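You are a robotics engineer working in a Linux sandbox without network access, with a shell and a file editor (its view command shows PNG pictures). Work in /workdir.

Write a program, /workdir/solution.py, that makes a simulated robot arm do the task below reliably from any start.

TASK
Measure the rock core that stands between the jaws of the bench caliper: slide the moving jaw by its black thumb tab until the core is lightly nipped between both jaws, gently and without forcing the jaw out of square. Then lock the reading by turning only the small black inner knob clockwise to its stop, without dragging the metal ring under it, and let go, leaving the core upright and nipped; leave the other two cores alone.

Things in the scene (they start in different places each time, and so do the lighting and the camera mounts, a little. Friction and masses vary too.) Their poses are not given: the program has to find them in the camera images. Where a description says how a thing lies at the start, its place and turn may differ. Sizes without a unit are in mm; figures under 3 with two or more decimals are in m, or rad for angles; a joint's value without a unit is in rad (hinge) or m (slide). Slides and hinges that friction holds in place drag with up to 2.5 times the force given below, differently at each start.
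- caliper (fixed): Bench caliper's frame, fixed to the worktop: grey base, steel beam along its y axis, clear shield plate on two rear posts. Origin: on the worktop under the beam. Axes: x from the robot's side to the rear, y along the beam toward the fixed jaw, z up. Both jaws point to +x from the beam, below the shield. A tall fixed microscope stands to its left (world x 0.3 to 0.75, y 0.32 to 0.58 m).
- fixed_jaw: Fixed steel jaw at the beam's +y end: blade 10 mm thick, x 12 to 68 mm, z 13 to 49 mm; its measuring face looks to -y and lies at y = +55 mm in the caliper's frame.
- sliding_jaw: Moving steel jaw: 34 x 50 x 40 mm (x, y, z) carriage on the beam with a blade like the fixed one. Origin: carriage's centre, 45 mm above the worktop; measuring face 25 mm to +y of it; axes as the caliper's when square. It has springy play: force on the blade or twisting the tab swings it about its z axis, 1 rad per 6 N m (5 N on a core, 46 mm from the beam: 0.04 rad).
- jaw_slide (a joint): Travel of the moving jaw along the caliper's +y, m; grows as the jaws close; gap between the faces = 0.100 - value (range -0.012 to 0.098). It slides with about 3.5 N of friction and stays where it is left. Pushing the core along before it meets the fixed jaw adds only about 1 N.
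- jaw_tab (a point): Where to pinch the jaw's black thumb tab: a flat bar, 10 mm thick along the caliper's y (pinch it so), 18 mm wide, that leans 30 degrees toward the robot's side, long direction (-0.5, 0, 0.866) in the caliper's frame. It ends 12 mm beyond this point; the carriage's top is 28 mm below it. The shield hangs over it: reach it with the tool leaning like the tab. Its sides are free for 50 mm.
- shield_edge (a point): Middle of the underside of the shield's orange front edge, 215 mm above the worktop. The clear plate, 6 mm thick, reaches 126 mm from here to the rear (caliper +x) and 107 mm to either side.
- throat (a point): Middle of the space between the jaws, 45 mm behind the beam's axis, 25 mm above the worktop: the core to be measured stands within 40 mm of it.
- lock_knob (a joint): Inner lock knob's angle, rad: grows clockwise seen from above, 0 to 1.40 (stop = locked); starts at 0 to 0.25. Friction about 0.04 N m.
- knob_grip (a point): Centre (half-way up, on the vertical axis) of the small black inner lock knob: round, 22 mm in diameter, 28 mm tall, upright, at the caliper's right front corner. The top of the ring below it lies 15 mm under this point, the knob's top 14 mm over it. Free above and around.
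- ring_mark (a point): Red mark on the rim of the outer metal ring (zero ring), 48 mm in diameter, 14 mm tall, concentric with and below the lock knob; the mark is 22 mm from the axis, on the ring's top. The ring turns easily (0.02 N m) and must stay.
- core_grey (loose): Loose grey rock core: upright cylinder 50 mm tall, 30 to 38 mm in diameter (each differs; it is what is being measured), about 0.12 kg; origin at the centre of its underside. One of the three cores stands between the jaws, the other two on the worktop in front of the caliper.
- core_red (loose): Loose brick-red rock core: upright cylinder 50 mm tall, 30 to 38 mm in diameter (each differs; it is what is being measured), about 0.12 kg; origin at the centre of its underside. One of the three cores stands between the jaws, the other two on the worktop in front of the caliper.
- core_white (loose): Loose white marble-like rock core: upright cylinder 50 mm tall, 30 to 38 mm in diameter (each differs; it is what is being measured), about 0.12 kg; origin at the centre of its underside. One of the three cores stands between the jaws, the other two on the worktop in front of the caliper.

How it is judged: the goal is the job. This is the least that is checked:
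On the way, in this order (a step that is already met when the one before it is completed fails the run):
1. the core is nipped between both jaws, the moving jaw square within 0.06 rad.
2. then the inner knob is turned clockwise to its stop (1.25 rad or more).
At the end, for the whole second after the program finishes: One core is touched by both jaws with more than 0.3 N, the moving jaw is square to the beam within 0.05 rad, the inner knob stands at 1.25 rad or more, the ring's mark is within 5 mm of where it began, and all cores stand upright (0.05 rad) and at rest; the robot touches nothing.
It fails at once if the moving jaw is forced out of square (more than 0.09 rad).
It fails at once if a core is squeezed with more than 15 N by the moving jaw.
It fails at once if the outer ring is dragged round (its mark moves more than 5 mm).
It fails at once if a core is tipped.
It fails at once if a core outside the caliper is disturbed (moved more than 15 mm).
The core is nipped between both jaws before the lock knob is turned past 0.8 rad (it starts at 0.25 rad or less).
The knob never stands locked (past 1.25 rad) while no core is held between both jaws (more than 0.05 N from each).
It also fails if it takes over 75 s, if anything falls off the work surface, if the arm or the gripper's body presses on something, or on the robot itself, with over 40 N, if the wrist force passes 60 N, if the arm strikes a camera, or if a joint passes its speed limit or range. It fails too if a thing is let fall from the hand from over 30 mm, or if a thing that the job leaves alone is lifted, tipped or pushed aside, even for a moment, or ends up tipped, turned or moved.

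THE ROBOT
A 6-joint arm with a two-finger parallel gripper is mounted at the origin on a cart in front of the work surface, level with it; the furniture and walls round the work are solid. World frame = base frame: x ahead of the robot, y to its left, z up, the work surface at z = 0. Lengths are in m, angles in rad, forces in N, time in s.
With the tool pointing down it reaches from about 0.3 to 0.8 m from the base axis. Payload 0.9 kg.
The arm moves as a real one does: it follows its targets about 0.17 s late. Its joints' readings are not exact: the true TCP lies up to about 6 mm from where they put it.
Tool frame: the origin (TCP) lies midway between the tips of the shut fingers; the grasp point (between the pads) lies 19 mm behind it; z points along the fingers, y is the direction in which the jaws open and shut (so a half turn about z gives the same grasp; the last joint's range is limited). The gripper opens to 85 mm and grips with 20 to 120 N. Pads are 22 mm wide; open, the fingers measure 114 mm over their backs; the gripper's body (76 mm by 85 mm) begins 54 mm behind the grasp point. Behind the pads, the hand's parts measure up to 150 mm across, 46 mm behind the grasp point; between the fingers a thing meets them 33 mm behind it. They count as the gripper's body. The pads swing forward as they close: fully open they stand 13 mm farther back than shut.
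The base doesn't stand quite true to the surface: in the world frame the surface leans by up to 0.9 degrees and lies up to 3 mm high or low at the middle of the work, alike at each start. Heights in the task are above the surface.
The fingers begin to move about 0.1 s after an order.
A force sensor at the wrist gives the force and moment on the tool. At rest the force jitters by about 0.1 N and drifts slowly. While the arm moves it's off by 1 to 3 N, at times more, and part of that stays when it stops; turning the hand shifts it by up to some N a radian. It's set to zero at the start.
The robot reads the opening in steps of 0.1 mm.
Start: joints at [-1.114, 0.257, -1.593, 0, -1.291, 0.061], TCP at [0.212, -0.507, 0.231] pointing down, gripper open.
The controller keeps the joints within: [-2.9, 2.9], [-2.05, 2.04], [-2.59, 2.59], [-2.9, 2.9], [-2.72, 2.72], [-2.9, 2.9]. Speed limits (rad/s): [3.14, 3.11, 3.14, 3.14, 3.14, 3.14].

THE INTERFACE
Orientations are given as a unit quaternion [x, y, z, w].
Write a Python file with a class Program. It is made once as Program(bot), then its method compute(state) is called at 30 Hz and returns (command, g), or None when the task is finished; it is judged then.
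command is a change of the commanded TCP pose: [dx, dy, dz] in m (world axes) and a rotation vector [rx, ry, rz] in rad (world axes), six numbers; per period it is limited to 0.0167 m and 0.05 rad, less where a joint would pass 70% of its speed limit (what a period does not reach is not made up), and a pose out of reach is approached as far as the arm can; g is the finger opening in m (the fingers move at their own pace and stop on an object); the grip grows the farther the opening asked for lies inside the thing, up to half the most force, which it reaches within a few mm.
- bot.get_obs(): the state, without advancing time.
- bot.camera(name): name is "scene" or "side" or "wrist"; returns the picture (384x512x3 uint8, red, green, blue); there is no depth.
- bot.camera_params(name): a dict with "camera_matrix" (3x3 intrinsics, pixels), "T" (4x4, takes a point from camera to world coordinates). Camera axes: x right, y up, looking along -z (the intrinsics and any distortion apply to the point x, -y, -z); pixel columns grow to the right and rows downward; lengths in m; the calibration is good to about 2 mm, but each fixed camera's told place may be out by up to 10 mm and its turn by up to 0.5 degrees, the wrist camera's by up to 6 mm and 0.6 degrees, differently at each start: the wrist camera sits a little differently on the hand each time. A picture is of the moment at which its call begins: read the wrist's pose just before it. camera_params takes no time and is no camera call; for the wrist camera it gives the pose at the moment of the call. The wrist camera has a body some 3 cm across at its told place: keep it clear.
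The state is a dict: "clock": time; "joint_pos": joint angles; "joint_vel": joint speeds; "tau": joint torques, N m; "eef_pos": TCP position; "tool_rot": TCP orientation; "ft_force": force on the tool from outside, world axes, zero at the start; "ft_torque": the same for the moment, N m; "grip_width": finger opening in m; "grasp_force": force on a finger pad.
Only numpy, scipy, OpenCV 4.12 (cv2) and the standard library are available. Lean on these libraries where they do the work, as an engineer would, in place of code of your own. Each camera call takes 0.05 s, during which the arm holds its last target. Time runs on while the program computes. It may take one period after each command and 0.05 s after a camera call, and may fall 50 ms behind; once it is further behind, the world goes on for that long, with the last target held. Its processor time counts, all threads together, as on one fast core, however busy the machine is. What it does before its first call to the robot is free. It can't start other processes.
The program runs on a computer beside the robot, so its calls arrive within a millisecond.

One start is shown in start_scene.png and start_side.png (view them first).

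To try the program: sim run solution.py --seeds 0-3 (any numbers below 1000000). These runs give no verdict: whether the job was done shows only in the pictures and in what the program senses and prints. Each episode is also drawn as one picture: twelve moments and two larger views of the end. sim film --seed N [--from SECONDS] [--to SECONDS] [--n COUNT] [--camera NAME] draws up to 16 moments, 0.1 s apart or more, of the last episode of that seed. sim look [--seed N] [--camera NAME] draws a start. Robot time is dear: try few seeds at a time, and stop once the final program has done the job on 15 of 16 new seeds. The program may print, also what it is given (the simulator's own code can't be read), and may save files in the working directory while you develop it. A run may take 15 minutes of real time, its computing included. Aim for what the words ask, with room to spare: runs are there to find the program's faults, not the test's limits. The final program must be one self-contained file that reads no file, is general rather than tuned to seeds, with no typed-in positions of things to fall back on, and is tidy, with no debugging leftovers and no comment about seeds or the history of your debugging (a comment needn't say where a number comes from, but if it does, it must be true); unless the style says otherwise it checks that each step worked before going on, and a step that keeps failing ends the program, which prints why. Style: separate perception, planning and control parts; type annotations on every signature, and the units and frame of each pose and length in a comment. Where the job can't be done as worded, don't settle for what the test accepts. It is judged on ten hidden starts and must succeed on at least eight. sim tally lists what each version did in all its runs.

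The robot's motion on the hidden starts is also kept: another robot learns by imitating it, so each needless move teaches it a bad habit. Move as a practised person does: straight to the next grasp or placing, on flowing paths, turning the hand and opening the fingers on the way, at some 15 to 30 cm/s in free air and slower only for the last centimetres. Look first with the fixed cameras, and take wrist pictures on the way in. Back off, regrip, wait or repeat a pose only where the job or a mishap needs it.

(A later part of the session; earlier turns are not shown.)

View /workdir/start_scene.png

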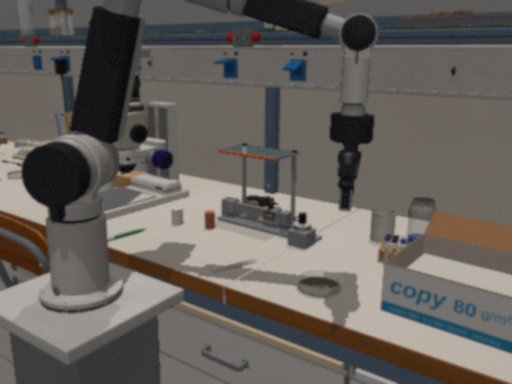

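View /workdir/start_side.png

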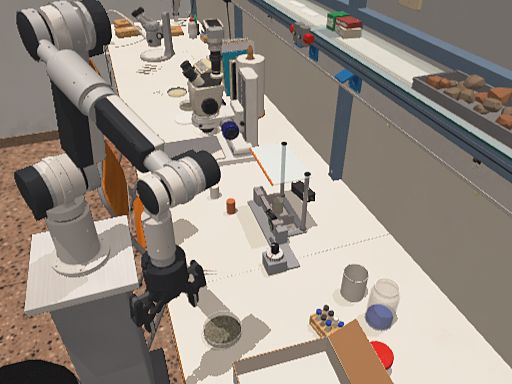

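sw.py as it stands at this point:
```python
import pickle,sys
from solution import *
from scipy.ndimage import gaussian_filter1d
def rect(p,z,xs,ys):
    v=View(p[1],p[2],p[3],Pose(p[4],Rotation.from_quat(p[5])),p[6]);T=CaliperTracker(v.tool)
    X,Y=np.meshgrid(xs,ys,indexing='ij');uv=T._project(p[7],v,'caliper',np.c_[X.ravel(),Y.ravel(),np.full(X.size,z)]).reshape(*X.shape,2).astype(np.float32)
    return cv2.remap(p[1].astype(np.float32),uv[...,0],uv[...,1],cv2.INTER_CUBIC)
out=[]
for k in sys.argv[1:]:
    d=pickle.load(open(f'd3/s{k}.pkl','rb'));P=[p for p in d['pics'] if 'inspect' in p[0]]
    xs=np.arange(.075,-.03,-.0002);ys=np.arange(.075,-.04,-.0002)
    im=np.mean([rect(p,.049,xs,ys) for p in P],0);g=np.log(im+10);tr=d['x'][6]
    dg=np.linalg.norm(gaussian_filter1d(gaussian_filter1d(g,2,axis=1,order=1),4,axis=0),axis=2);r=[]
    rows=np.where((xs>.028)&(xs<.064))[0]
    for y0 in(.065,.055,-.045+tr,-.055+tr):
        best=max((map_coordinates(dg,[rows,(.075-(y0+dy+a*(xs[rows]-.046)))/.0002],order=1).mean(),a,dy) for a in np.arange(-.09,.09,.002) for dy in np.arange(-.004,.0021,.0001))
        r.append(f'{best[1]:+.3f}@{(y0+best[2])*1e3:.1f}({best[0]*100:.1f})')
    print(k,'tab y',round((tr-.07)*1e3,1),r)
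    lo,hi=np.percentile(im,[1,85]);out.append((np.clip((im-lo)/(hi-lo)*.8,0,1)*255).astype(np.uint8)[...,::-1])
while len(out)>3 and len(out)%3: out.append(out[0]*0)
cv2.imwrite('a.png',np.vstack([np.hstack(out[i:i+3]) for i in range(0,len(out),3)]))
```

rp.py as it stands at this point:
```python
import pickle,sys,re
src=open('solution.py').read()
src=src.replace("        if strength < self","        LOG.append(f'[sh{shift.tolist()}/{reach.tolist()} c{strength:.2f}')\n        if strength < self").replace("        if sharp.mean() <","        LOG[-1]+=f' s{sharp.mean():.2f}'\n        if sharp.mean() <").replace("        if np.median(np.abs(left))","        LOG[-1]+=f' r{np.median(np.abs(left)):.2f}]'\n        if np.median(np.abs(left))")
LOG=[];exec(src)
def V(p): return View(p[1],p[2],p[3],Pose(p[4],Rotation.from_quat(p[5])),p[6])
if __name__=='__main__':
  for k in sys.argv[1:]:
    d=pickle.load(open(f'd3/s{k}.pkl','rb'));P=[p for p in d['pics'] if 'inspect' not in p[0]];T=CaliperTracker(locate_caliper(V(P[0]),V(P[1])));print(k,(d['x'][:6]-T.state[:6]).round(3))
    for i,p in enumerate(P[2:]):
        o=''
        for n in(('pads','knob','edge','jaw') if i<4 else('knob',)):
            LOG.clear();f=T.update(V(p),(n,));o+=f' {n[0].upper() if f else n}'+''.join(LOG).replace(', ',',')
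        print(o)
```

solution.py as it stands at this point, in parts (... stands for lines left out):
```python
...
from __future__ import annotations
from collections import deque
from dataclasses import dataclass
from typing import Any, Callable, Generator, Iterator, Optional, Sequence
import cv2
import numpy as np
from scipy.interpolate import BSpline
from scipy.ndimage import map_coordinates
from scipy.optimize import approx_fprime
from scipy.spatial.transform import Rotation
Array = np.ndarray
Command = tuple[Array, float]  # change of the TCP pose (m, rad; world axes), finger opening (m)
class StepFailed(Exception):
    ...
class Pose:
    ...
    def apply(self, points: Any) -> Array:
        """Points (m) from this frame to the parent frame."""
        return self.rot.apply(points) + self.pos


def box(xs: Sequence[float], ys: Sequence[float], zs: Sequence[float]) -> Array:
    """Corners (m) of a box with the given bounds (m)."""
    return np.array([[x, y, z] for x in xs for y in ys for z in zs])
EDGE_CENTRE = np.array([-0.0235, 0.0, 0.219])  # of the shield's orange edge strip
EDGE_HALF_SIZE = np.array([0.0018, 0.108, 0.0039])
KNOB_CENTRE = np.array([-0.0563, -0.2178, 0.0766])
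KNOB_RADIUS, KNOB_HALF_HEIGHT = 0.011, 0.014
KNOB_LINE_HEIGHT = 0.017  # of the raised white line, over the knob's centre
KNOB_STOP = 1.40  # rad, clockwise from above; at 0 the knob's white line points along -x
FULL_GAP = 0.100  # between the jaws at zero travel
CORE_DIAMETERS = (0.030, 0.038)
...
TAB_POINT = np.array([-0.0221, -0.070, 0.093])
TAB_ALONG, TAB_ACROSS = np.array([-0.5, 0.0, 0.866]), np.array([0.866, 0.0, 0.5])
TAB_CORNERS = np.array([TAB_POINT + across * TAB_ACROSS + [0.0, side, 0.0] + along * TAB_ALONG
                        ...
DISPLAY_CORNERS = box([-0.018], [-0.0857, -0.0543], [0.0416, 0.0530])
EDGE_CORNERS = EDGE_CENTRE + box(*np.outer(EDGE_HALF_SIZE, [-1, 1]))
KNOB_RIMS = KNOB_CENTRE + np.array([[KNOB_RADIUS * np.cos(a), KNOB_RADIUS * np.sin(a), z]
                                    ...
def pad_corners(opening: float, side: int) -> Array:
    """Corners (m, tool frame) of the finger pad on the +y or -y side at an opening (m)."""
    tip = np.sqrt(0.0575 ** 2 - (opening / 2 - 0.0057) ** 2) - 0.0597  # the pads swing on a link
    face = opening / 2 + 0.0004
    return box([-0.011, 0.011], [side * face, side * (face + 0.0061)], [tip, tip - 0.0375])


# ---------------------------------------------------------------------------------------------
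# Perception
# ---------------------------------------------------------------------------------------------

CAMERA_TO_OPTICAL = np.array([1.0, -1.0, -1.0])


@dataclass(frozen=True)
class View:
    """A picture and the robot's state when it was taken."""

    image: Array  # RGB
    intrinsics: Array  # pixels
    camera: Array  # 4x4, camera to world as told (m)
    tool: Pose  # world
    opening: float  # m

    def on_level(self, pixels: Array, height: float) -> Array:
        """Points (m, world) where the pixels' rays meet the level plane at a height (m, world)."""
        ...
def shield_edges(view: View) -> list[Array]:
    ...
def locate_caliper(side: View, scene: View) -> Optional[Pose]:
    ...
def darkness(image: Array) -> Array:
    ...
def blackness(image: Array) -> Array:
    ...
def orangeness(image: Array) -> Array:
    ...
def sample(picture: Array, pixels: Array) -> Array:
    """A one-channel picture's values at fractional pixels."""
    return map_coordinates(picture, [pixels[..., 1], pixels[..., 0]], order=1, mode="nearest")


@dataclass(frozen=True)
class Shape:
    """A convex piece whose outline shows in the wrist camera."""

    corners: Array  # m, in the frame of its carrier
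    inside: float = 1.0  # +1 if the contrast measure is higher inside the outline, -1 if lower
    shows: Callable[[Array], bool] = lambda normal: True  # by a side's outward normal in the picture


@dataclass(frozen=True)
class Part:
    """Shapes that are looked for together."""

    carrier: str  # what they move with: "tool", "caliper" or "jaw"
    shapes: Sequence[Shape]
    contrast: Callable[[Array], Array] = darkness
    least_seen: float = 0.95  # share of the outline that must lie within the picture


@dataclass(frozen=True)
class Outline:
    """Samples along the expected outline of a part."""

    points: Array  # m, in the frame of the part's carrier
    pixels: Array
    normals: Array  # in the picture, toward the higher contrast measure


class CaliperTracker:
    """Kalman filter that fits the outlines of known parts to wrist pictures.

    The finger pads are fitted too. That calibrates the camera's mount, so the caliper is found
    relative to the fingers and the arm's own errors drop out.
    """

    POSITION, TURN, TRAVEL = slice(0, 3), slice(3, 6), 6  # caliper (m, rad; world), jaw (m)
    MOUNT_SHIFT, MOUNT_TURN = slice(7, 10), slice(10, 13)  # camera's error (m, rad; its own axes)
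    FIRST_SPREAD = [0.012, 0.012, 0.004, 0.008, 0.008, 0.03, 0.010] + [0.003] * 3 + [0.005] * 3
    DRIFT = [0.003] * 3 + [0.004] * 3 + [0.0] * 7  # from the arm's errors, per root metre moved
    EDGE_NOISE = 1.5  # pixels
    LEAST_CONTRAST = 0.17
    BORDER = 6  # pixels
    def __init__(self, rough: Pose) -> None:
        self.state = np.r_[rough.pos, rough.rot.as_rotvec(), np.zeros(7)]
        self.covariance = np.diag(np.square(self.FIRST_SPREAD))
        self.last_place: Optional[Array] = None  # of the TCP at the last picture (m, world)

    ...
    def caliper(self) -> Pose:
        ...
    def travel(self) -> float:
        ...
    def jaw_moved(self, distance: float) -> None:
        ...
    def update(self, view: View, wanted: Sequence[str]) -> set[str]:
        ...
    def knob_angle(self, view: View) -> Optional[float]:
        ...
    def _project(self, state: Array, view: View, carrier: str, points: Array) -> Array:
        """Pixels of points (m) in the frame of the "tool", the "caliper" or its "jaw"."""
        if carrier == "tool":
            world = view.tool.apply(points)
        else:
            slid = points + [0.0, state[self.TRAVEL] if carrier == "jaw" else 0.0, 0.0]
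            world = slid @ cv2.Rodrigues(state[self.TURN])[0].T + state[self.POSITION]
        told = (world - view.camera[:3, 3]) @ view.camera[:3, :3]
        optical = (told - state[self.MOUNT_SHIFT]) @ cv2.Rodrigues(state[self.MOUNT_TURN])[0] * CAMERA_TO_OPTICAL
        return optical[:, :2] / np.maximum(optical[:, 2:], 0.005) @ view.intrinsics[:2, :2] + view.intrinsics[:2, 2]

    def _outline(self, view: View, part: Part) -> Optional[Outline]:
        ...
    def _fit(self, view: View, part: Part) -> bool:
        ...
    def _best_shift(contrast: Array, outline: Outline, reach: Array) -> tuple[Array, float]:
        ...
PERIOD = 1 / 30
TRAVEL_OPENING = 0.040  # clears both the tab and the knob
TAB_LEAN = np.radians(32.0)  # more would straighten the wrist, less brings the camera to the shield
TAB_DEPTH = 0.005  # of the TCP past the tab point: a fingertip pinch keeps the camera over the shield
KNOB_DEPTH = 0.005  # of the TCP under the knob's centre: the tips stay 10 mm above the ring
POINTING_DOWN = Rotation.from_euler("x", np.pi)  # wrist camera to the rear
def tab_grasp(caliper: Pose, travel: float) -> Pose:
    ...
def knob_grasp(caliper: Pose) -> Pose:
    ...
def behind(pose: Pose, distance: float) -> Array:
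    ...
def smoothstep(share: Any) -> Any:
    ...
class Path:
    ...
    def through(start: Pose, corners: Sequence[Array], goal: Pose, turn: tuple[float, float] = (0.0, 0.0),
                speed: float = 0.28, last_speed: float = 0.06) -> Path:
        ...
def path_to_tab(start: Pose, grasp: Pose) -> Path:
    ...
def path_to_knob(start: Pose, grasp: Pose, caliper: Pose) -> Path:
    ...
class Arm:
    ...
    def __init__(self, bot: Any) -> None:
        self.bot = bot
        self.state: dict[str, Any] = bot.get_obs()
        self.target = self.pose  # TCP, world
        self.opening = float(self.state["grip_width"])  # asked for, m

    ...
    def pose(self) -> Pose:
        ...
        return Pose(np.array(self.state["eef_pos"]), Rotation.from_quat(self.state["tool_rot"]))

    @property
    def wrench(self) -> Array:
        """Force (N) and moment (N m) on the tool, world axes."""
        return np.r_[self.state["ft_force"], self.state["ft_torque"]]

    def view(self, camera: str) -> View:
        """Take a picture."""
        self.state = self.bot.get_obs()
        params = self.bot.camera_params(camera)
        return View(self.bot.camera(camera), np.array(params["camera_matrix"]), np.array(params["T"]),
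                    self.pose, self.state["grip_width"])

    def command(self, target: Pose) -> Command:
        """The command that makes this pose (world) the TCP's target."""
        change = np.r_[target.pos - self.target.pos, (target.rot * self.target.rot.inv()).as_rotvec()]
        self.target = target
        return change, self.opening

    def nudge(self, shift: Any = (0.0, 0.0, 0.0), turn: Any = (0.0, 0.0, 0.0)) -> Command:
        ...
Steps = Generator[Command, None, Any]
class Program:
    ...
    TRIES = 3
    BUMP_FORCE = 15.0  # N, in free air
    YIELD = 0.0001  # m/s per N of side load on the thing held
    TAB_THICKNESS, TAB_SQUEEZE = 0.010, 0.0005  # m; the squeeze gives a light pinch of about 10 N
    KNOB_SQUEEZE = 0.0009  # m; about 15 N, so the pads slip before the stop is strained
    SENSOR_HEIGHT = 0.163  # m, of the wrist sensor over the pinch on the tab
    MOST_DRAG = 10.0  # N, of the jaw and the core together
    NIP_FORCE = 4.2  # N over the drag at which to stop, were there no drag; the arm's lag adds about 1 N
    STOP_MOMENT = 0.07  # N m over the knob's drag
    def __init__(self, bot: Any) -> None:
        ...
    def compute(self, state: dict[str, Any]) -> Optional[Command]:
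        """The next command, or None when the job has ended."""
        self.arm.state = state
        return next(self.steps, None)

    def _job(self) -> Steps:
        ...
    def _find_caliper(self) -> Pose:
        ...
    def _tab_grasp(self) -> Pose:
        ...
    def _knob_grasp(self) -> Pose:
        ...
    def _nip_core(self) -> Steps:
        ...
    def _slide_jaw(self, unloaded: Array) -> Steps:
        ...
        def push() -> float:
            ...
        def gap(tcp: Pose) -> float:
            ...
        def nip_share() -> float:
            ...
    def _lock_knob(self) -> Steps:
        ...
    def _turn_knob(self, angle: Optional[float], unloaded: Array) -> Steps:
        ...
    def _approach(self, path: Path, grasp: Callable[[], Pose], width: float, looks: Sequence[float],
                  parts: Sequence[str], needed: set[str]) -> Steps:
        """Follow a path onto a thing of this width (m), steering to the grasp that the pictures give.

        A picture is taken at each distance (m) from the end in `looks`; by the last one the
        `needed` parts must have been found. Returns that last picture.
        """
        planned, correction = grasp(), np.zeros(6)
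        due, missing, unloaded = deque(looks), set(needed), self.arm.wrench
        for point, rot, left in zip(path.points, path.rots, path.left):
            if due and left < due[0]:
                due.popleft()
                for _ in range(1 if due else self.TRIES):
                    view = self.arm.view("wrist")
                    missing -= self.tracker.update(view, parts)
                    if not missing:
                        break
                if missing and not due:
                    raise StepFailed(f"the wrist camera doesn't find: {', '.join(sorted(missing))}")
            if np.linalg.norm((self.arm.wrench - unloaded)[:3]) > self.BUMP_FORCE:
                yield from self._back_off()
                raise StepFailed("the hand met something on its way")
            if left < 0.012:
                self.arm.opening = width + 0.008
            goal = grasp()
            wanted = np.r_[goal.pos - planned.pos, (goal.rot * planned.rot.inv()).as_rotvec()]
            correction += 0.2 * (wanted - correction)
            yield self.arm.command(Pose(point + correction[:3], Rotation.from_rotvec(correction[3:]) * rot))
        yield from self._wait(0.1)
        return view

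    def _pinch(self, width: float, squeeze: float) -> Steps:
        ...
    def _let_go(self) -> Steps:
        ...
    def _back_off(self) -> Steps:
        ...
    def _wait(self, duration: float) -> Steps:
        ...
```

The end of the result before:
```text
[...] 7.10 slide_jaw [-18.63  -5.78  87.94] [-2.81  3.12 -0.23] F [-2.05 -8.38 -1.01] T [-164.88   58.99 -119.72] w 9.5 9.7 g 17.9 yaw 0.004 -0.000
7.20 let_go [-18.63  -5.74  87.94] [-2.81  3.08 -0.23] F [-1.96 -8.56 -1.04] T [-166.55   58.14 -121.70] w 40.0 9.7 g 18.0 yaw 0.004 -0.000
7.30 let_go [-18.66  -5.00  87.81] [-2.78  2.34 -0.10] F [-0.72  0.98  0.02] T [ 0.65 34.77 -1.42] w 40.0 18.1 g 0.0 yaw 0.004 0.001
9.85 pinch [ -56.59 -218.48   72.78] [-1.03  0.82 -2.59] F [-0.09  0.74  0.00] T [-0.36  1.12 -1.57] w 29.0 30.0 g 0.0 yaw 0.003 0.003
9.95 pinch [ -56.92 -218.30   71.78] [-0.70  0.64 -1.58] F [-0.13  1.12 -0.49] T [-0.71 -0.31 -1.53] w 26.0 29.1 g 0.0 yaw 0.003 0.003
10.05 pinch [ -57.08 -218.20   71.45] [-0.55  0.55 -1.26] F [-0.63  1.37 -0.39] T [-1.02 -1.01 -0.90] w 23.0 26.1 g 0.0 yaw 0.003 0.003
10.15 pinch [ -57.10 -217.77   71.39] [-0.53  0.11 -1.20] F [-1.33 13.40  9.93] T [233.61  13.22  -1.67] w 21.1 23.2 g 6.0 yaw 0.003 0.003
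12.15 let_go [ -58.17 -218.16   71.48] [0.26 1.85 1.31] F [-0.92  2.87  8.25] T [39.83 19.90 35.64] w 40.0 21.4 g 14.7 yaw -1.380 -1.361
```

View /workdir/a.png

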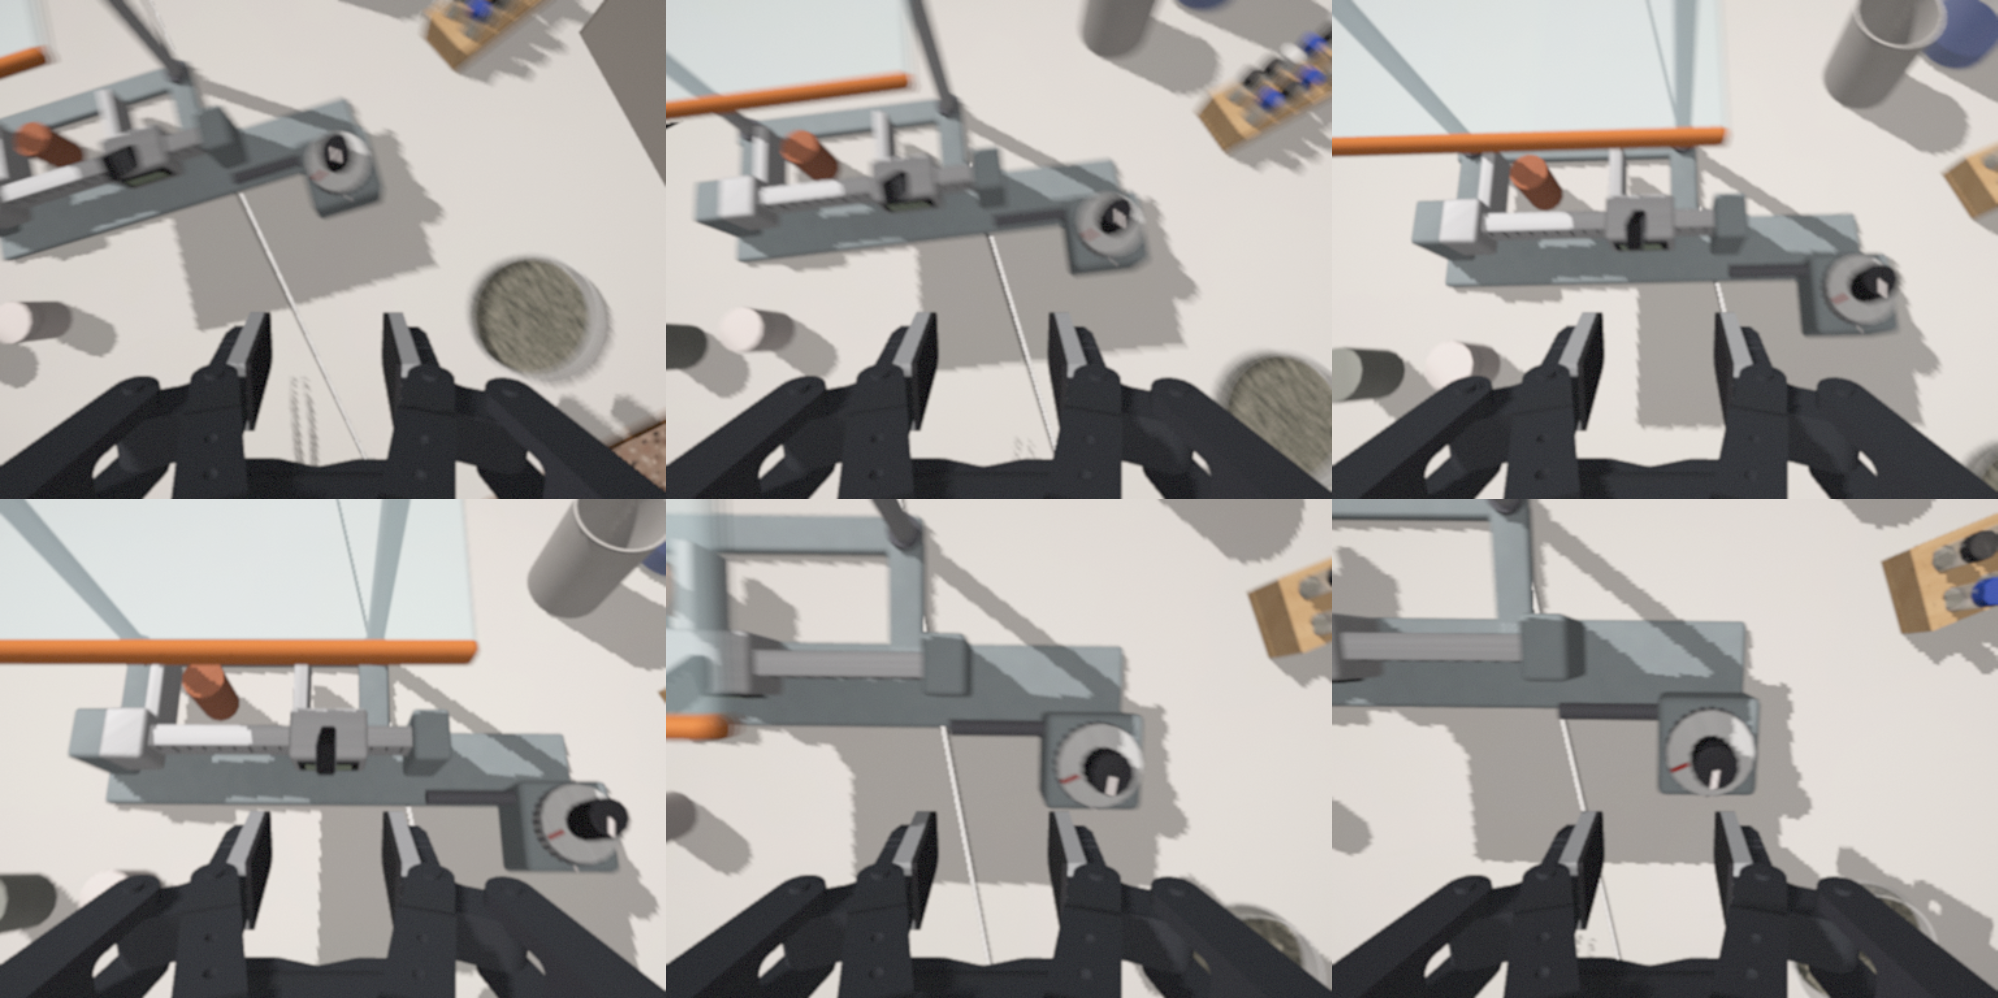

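```bash
cd /workdir; python3 - <<'E'
s=open('p1.py').read()
s=s.replace("    opening: float  # m\n\n    def on_level","    opening: float  # m\n    twist: Array  # the TCP's velocity (m/s, rad/s; world axes)\n\n    def on_level")
s=s.replace('''    FIRST_SPREAD = [0.012, 0.012, 0.004, 0.008, 0.008, 0.03, 0.010] + [0.003] * 3 + [0.005] * 3
    DRIFT = [0.003] * 3 + [0.004] * 3 + [0.0] * 7''','''    LAG = 13  # s; motion blur makes things appear where they were this long before the picture
    FIRST_SPREAD = [0.012, 0.012, 0.004, 0.008, 0.008, 0.03, 0.010] + [0.003] * 3 + [0.005] * 3 + [0.006]
    DRIFT = [0.003] * 3 + [0.004] * 3 + [0.0] * 8''').replace('as_rotvec(), np.zeros(7)]','as_rotvec(), np.zeros(7), 0.005]')
s=s.replace('''.T + state[self.POSITION]
''','''.T + state[self.POSITION]
            world += state[self.LAG] * (view.twist[:3] + np.cross(view.twist[3:], world - view.tool.pos))
''')
open('p1.py','w').write(s)
s=open('p2.py').read()
s=s.replace('''        self.target = self.pose  # TCP, world
''','''        self.twist = np.zeros(6)  # the TCP's velocity (m/s, rad/s; world axes)
        self.target = self.pose  # TCP, world
''')
s=s.replace('''    def view(self, camera: str) -> View:
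        """Take a picture."""
        self.state = self.bot.get_obs()
''','''    def observe(self, state: dict[str, Any]) -> None:
        """Take in a new state."""
        before, elapsed = self.pose, state["clock"] - self.state["clock"]
        self.state = state
        if elapsed > PERIOD / 2:
            self.twist = self.pose.change_from(before) / elapsed

    def view(self, camera: str) -> View:
        """Take a picture."""
        self.observe(self.bot.get_obs())
''').replace('self.pose, self.state["grip_width"])','self.pose, self.state["grip_width"], self.twist)')
s=s.replace('change = np.r_[target.pos - self.target.pos, (target.rot * self.target.rot.inv()).as_rotvec()]','change = target.change_from(self.target)')
open('p2.py','w').write(s)
s=open('p1.py').read()
s=s.replace('''        return self.rot.apply(points) + self.pos
''','''        return self.rot.apply(points) + self.pos

    def change_from(self, other: Pose) -> Array:
        """Shift (m) and turn (rad), in the parent's axes, that take another pose to this one."""
        return np.r_[self.pos - other.pos, (self.rot * other.rot.inv()).as_rotvec()]
''')
open('p1.py','w').write(s)
s=open('p3.py').read()
s=s.replace('        self.arm.state = state\n','        self.arm.observe(state)\n')
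s=s.replace('''            goal = grasp()
            wanted = np.r_[goal.pos - planned.pos, (goal.rot * planned.rot.inv()).as_rotvec()]
            correction += 0.2 * (wanted - correction)''','''            correction += 0.2 * (grasp().change_from(planned) - correction)''')
open('p3.py','w').write(s)
s=open('sw.py').read().replace('p[6]);T=','p[6],np.zeros(6));T=').replace('T._project(p[7],','T._project(np.r_[p[7],0],');open('sw.py','w').write(s)
s=open('rp.py').read()
s=s.replace("def V(p): return View(p[1],p[2],p[3],Pose(p[4],Rotation.from_quat(p[5])),p[6])","""def V(p):
    S=[l[1] for l in d['log']];i=max(1,int(np.argmin([np.linalg.norm(s['eef_pos']-p[4])+np.linalg.norm(s['tool_rot']-p[5]) for s in S])));f=lambda s:Pose(s['eef_pos'],Rotation.from_quat(s['tool_rot']))
    return View(p[1],p[2],p[3],Pose(p[4],Rotation.from_quat(p[5])),p[6],f(S[i]).change_from(f(S[i-1]))/(S[i]['clock']-S[i-1]['clock']))""").replace("        print(o)","        print(o[:150] if k=='11' else '',T.state[[0,1,2,3,4,5,6,13]].round(4).tolist()) if i in(3,6) or k=='11' else 0")
open('rp.py','w').write(s)
E
cat p1.py p2.py p3.py > solution.py; python3 rp.py 11 10 9 8 12 13 7 1
cat > dev2.py <<'E'

_Q=Program
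class Program(_Q):
    def snap(s,n):
        s.ph=n;s.arm.view('wrist');s.pics[-1][-1]=s.tracker.state.copy()
    def _pinch(s,w,q):
        if w<.015: yield from s._wait(.3);s.snap('X_before')
        return (yield from super()._pinch(w,q))
    def _slide_jaw(s,u):
        yield from super()._slide_jaw(u);s.snap('X_hold')
        yield from s._let_go();s.snap('X_rel0');yield from s._wait(.3);s.snap('X_rel1');yield from s._wait(3);s.snap('X_rel2')
E
cat solution.py dev.py dev2.py > exp.py; sim run exp.py --seeds 9-9 | grep -v drawn
cat > sw3.py <<'E'
import sys
A=sys.argv[1:];sys.argv=sys.argv[:1]
exec(open('sw.py').read().split('out=[]')[0])
d=pickle.load(open(f'd3/s{A[0]}.pkl','rb'));P=[p for p in d['pics'] if 'X_' in p[0]]
ims=[]
for p in P:
    im=p[1][105:300,130:310].astype(float);top=im[:50];lo,hi=np.percentile(top,[1,80]);im[:50]=(top-lo)/(hi-lo)*200;im[50:]=255*(im[50:]/255)**.45
    ims.append(cv2.resize(np.clip(im,0,255).astype(np.uint8)[...,::-1],None,fx=3.5,fy=3.5,interpolation=cv2.INTER_CUBIC))
cv2.imwrite('b.png',np.vstack([np.hstack(ims[:3]),np.hstack(ims[3:]+[ims[0]*0])]))
E
python3 sw2.py 14; python3 sw3.py 14
```

View /workdir/b.png

```text
11 [ 0.017  0.002 -0.002 -0.016 -0.001 -0.005]
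 P[sh[5,10]/[24,25] c0.75 s0.96 r0.41] K[sh[-9,-10]/[45,45] c0.47 s0.70 r0.46] edge J[sh[-7,0]/[33,17] c0.32 s0.75 r0.42] [0.5997, -0.1106, -0.0013, 0.0021, -0.0017, -0.174, 0.006, 0.0056]
 P[sh[0,0]/[4,4] c0.73 s0.96 r0.54] K[sh[-1,-1]/[5,4] c0.35 s0.84 r1.01] E[sh[-14,1]/[14,9] c0.35 s0.62 r0.57] J[sh[-1,0]/[4,4] c0.22 s0.69 r0.88] [0.5982, -0.1095, 0.0029, -0.0129, -0.001, -0.1757, 0.0029, 0.0061]
 P[sh[0,1]/[4,4] c0.77 s0.96 r0.45] K[sh[-2,-3]/[5,4] c0.55 s0.89 r0.75] E[sh[-2,4]/[10,5] c0.48 s0.96 r0.68] J[sh[-1,0]/[4,4] c0.23 s0.64 r0.67] [0.6008, -0.1083, 0.0005, -0.0161, -0.0021, -0.1712, 0.0041, 0.0001]
 P[sh[0,1]/[4,4] c0.75 s0.91 r0.45] K[sh[-1,-2]/[4,4] c0.66 s0.93 r1.05] edge[sh[5,4]/[9,4] c0.49 s1.00 r1.32] J[sh[-1,1]/[4,4] c0.38 s0.77 r0.81] [0.6019, -0.1087, -0.0004, -0.0172, -0.0019, -0.1701, 0.0046, -0.0015]
 K[sh[4,3]/[5,4] c0.71 s0.95 r0.57] [0.6008, -0.1099, -0.0002, -0.0185, -0.0008, -0.1725, 0.005, 0.0033]
 K[sh[1,0]/[4,4] c0.60 s0.94 r0.76] [0.6007, -0.1107, -0.0009, -0.0194, -0.0, -0.1735, 0.0053, 0.0038]
 K[sh[0,-1]/[4,4] c0.60 s0.97 r0.91] [0.6008, -0.1112, -0.0021, -0.0198, 0.001, -0.1748, 0.0057, 0.0042]
 K[sh[1,1]/[4,4] c0.66 s0.97 r0.57] [0.6005, -0.1109, -0.002, -0.0188, 0.0011, -0.1751, 0.0057, 0.0045]
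10 [ 0.006 -0.005  0.001 -0.005 -0.007  0.013]
 [0.5852, -0.0557, -0.0016, -0.0064, -0.0069, 0.1285, 0.0051, 0.0058]
 [0.5842, -0.0538, -0.0012, -0.0053, -0.0074, 0.1281, 0.0048, 0.0046]
9 [-0.005 -0.012  0.001  0.    -0.006  0.018]
 [0.5771, -0.1436, -0.0003, -0.0026, -0.0048, -0.116, -0.0092, 0.0021]
 [0.5765, -0.1427, 0.0001, -0.0022, -0.0053, -0.1162, -0.0094, 0.0012]
8 [ 0.02   0.012 -0.001  0.002 -0.01   0.004]
 [0.5346, 0.1287, -0.001, 0.0022, -0.009, -0.1084, 0.0084, 0.0021]
 [0.5339, 0.1285, -0.0013, 0.0019, -0.0086, -0.1093, 0.0085, 0.0014]
12 [ 0.007  0.002  0.001 -0.002 -0.011  0.008]
 [0.628, -0.0956, 0.0017, -0.0036, -0.0131, -0.0751, 0.0057, 0.0001]
 [0.6278, -0.0953, 0.0016, -0.0036, -0.013, -0.0754, 0.0057, 0.0001]
13 [ 0.003  0.004  0.001 -0.    -0.006  0.007]
 [0.5681, -0.0689, 0.0005, -0.0013, -0.0058, 0.1661, 0.0099, 0.0019]
 [0.5674, -0.0676, 0.0007, -0.0004, -0.0061, 0.1662, 0.0097, 0.0008]
7 [ 0.005  0.02  -0.002 -0.001 -0.005 -0.002]
 [0.5622, 0.0612, -0.0018, -0.0026, -0.0061, 0.1355, 0.0007, 0.0036]
 [0.5615, 0.0613, -0.0021, -0.0028, -0.0056, 0.1341, 0.0008, 0.0036]
1 [ 0.004 -0.005 -0.003 -0.006 -0.009  0.01 ]
 [0.5432, 0.0238, -0.003, -0.0034, -0.0093, -0.1476, 0.0037, 0.0037]
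 [0.5421, 0.0244, -0.0024, -0.0037, -0.0094, -0.1485, 0.0036, 0.0032]
seed 9: ran (21.8 s)
  peaks (forces smoothed over 0.04 s; joint_speed as a share of its limit): {'wrist_N': 23.94, 'joint_speed': 0.36}
  printed:
    Core nipped and knob locked at 1.41 rad.
    t=16.9 jkp ejkp ejkp ejkp k k k k [0.5837, -0.054, -0.0014, -0.005, -0.0062, 0.1275, 0.0651, -0.002, 0.001, -0.0004, -0.0003, 0.0046, -0.0019, 0.0049]
    log 14
1 run
14 rear -0.004 disp -0.008 base 0 drag 6.3 end 10.1 max 10.1 gap 36.8 slide [-18.  -5.  17.] 16 turn [-1. 12. 13.] Tz 0.07 0.34 grip 12 15
```

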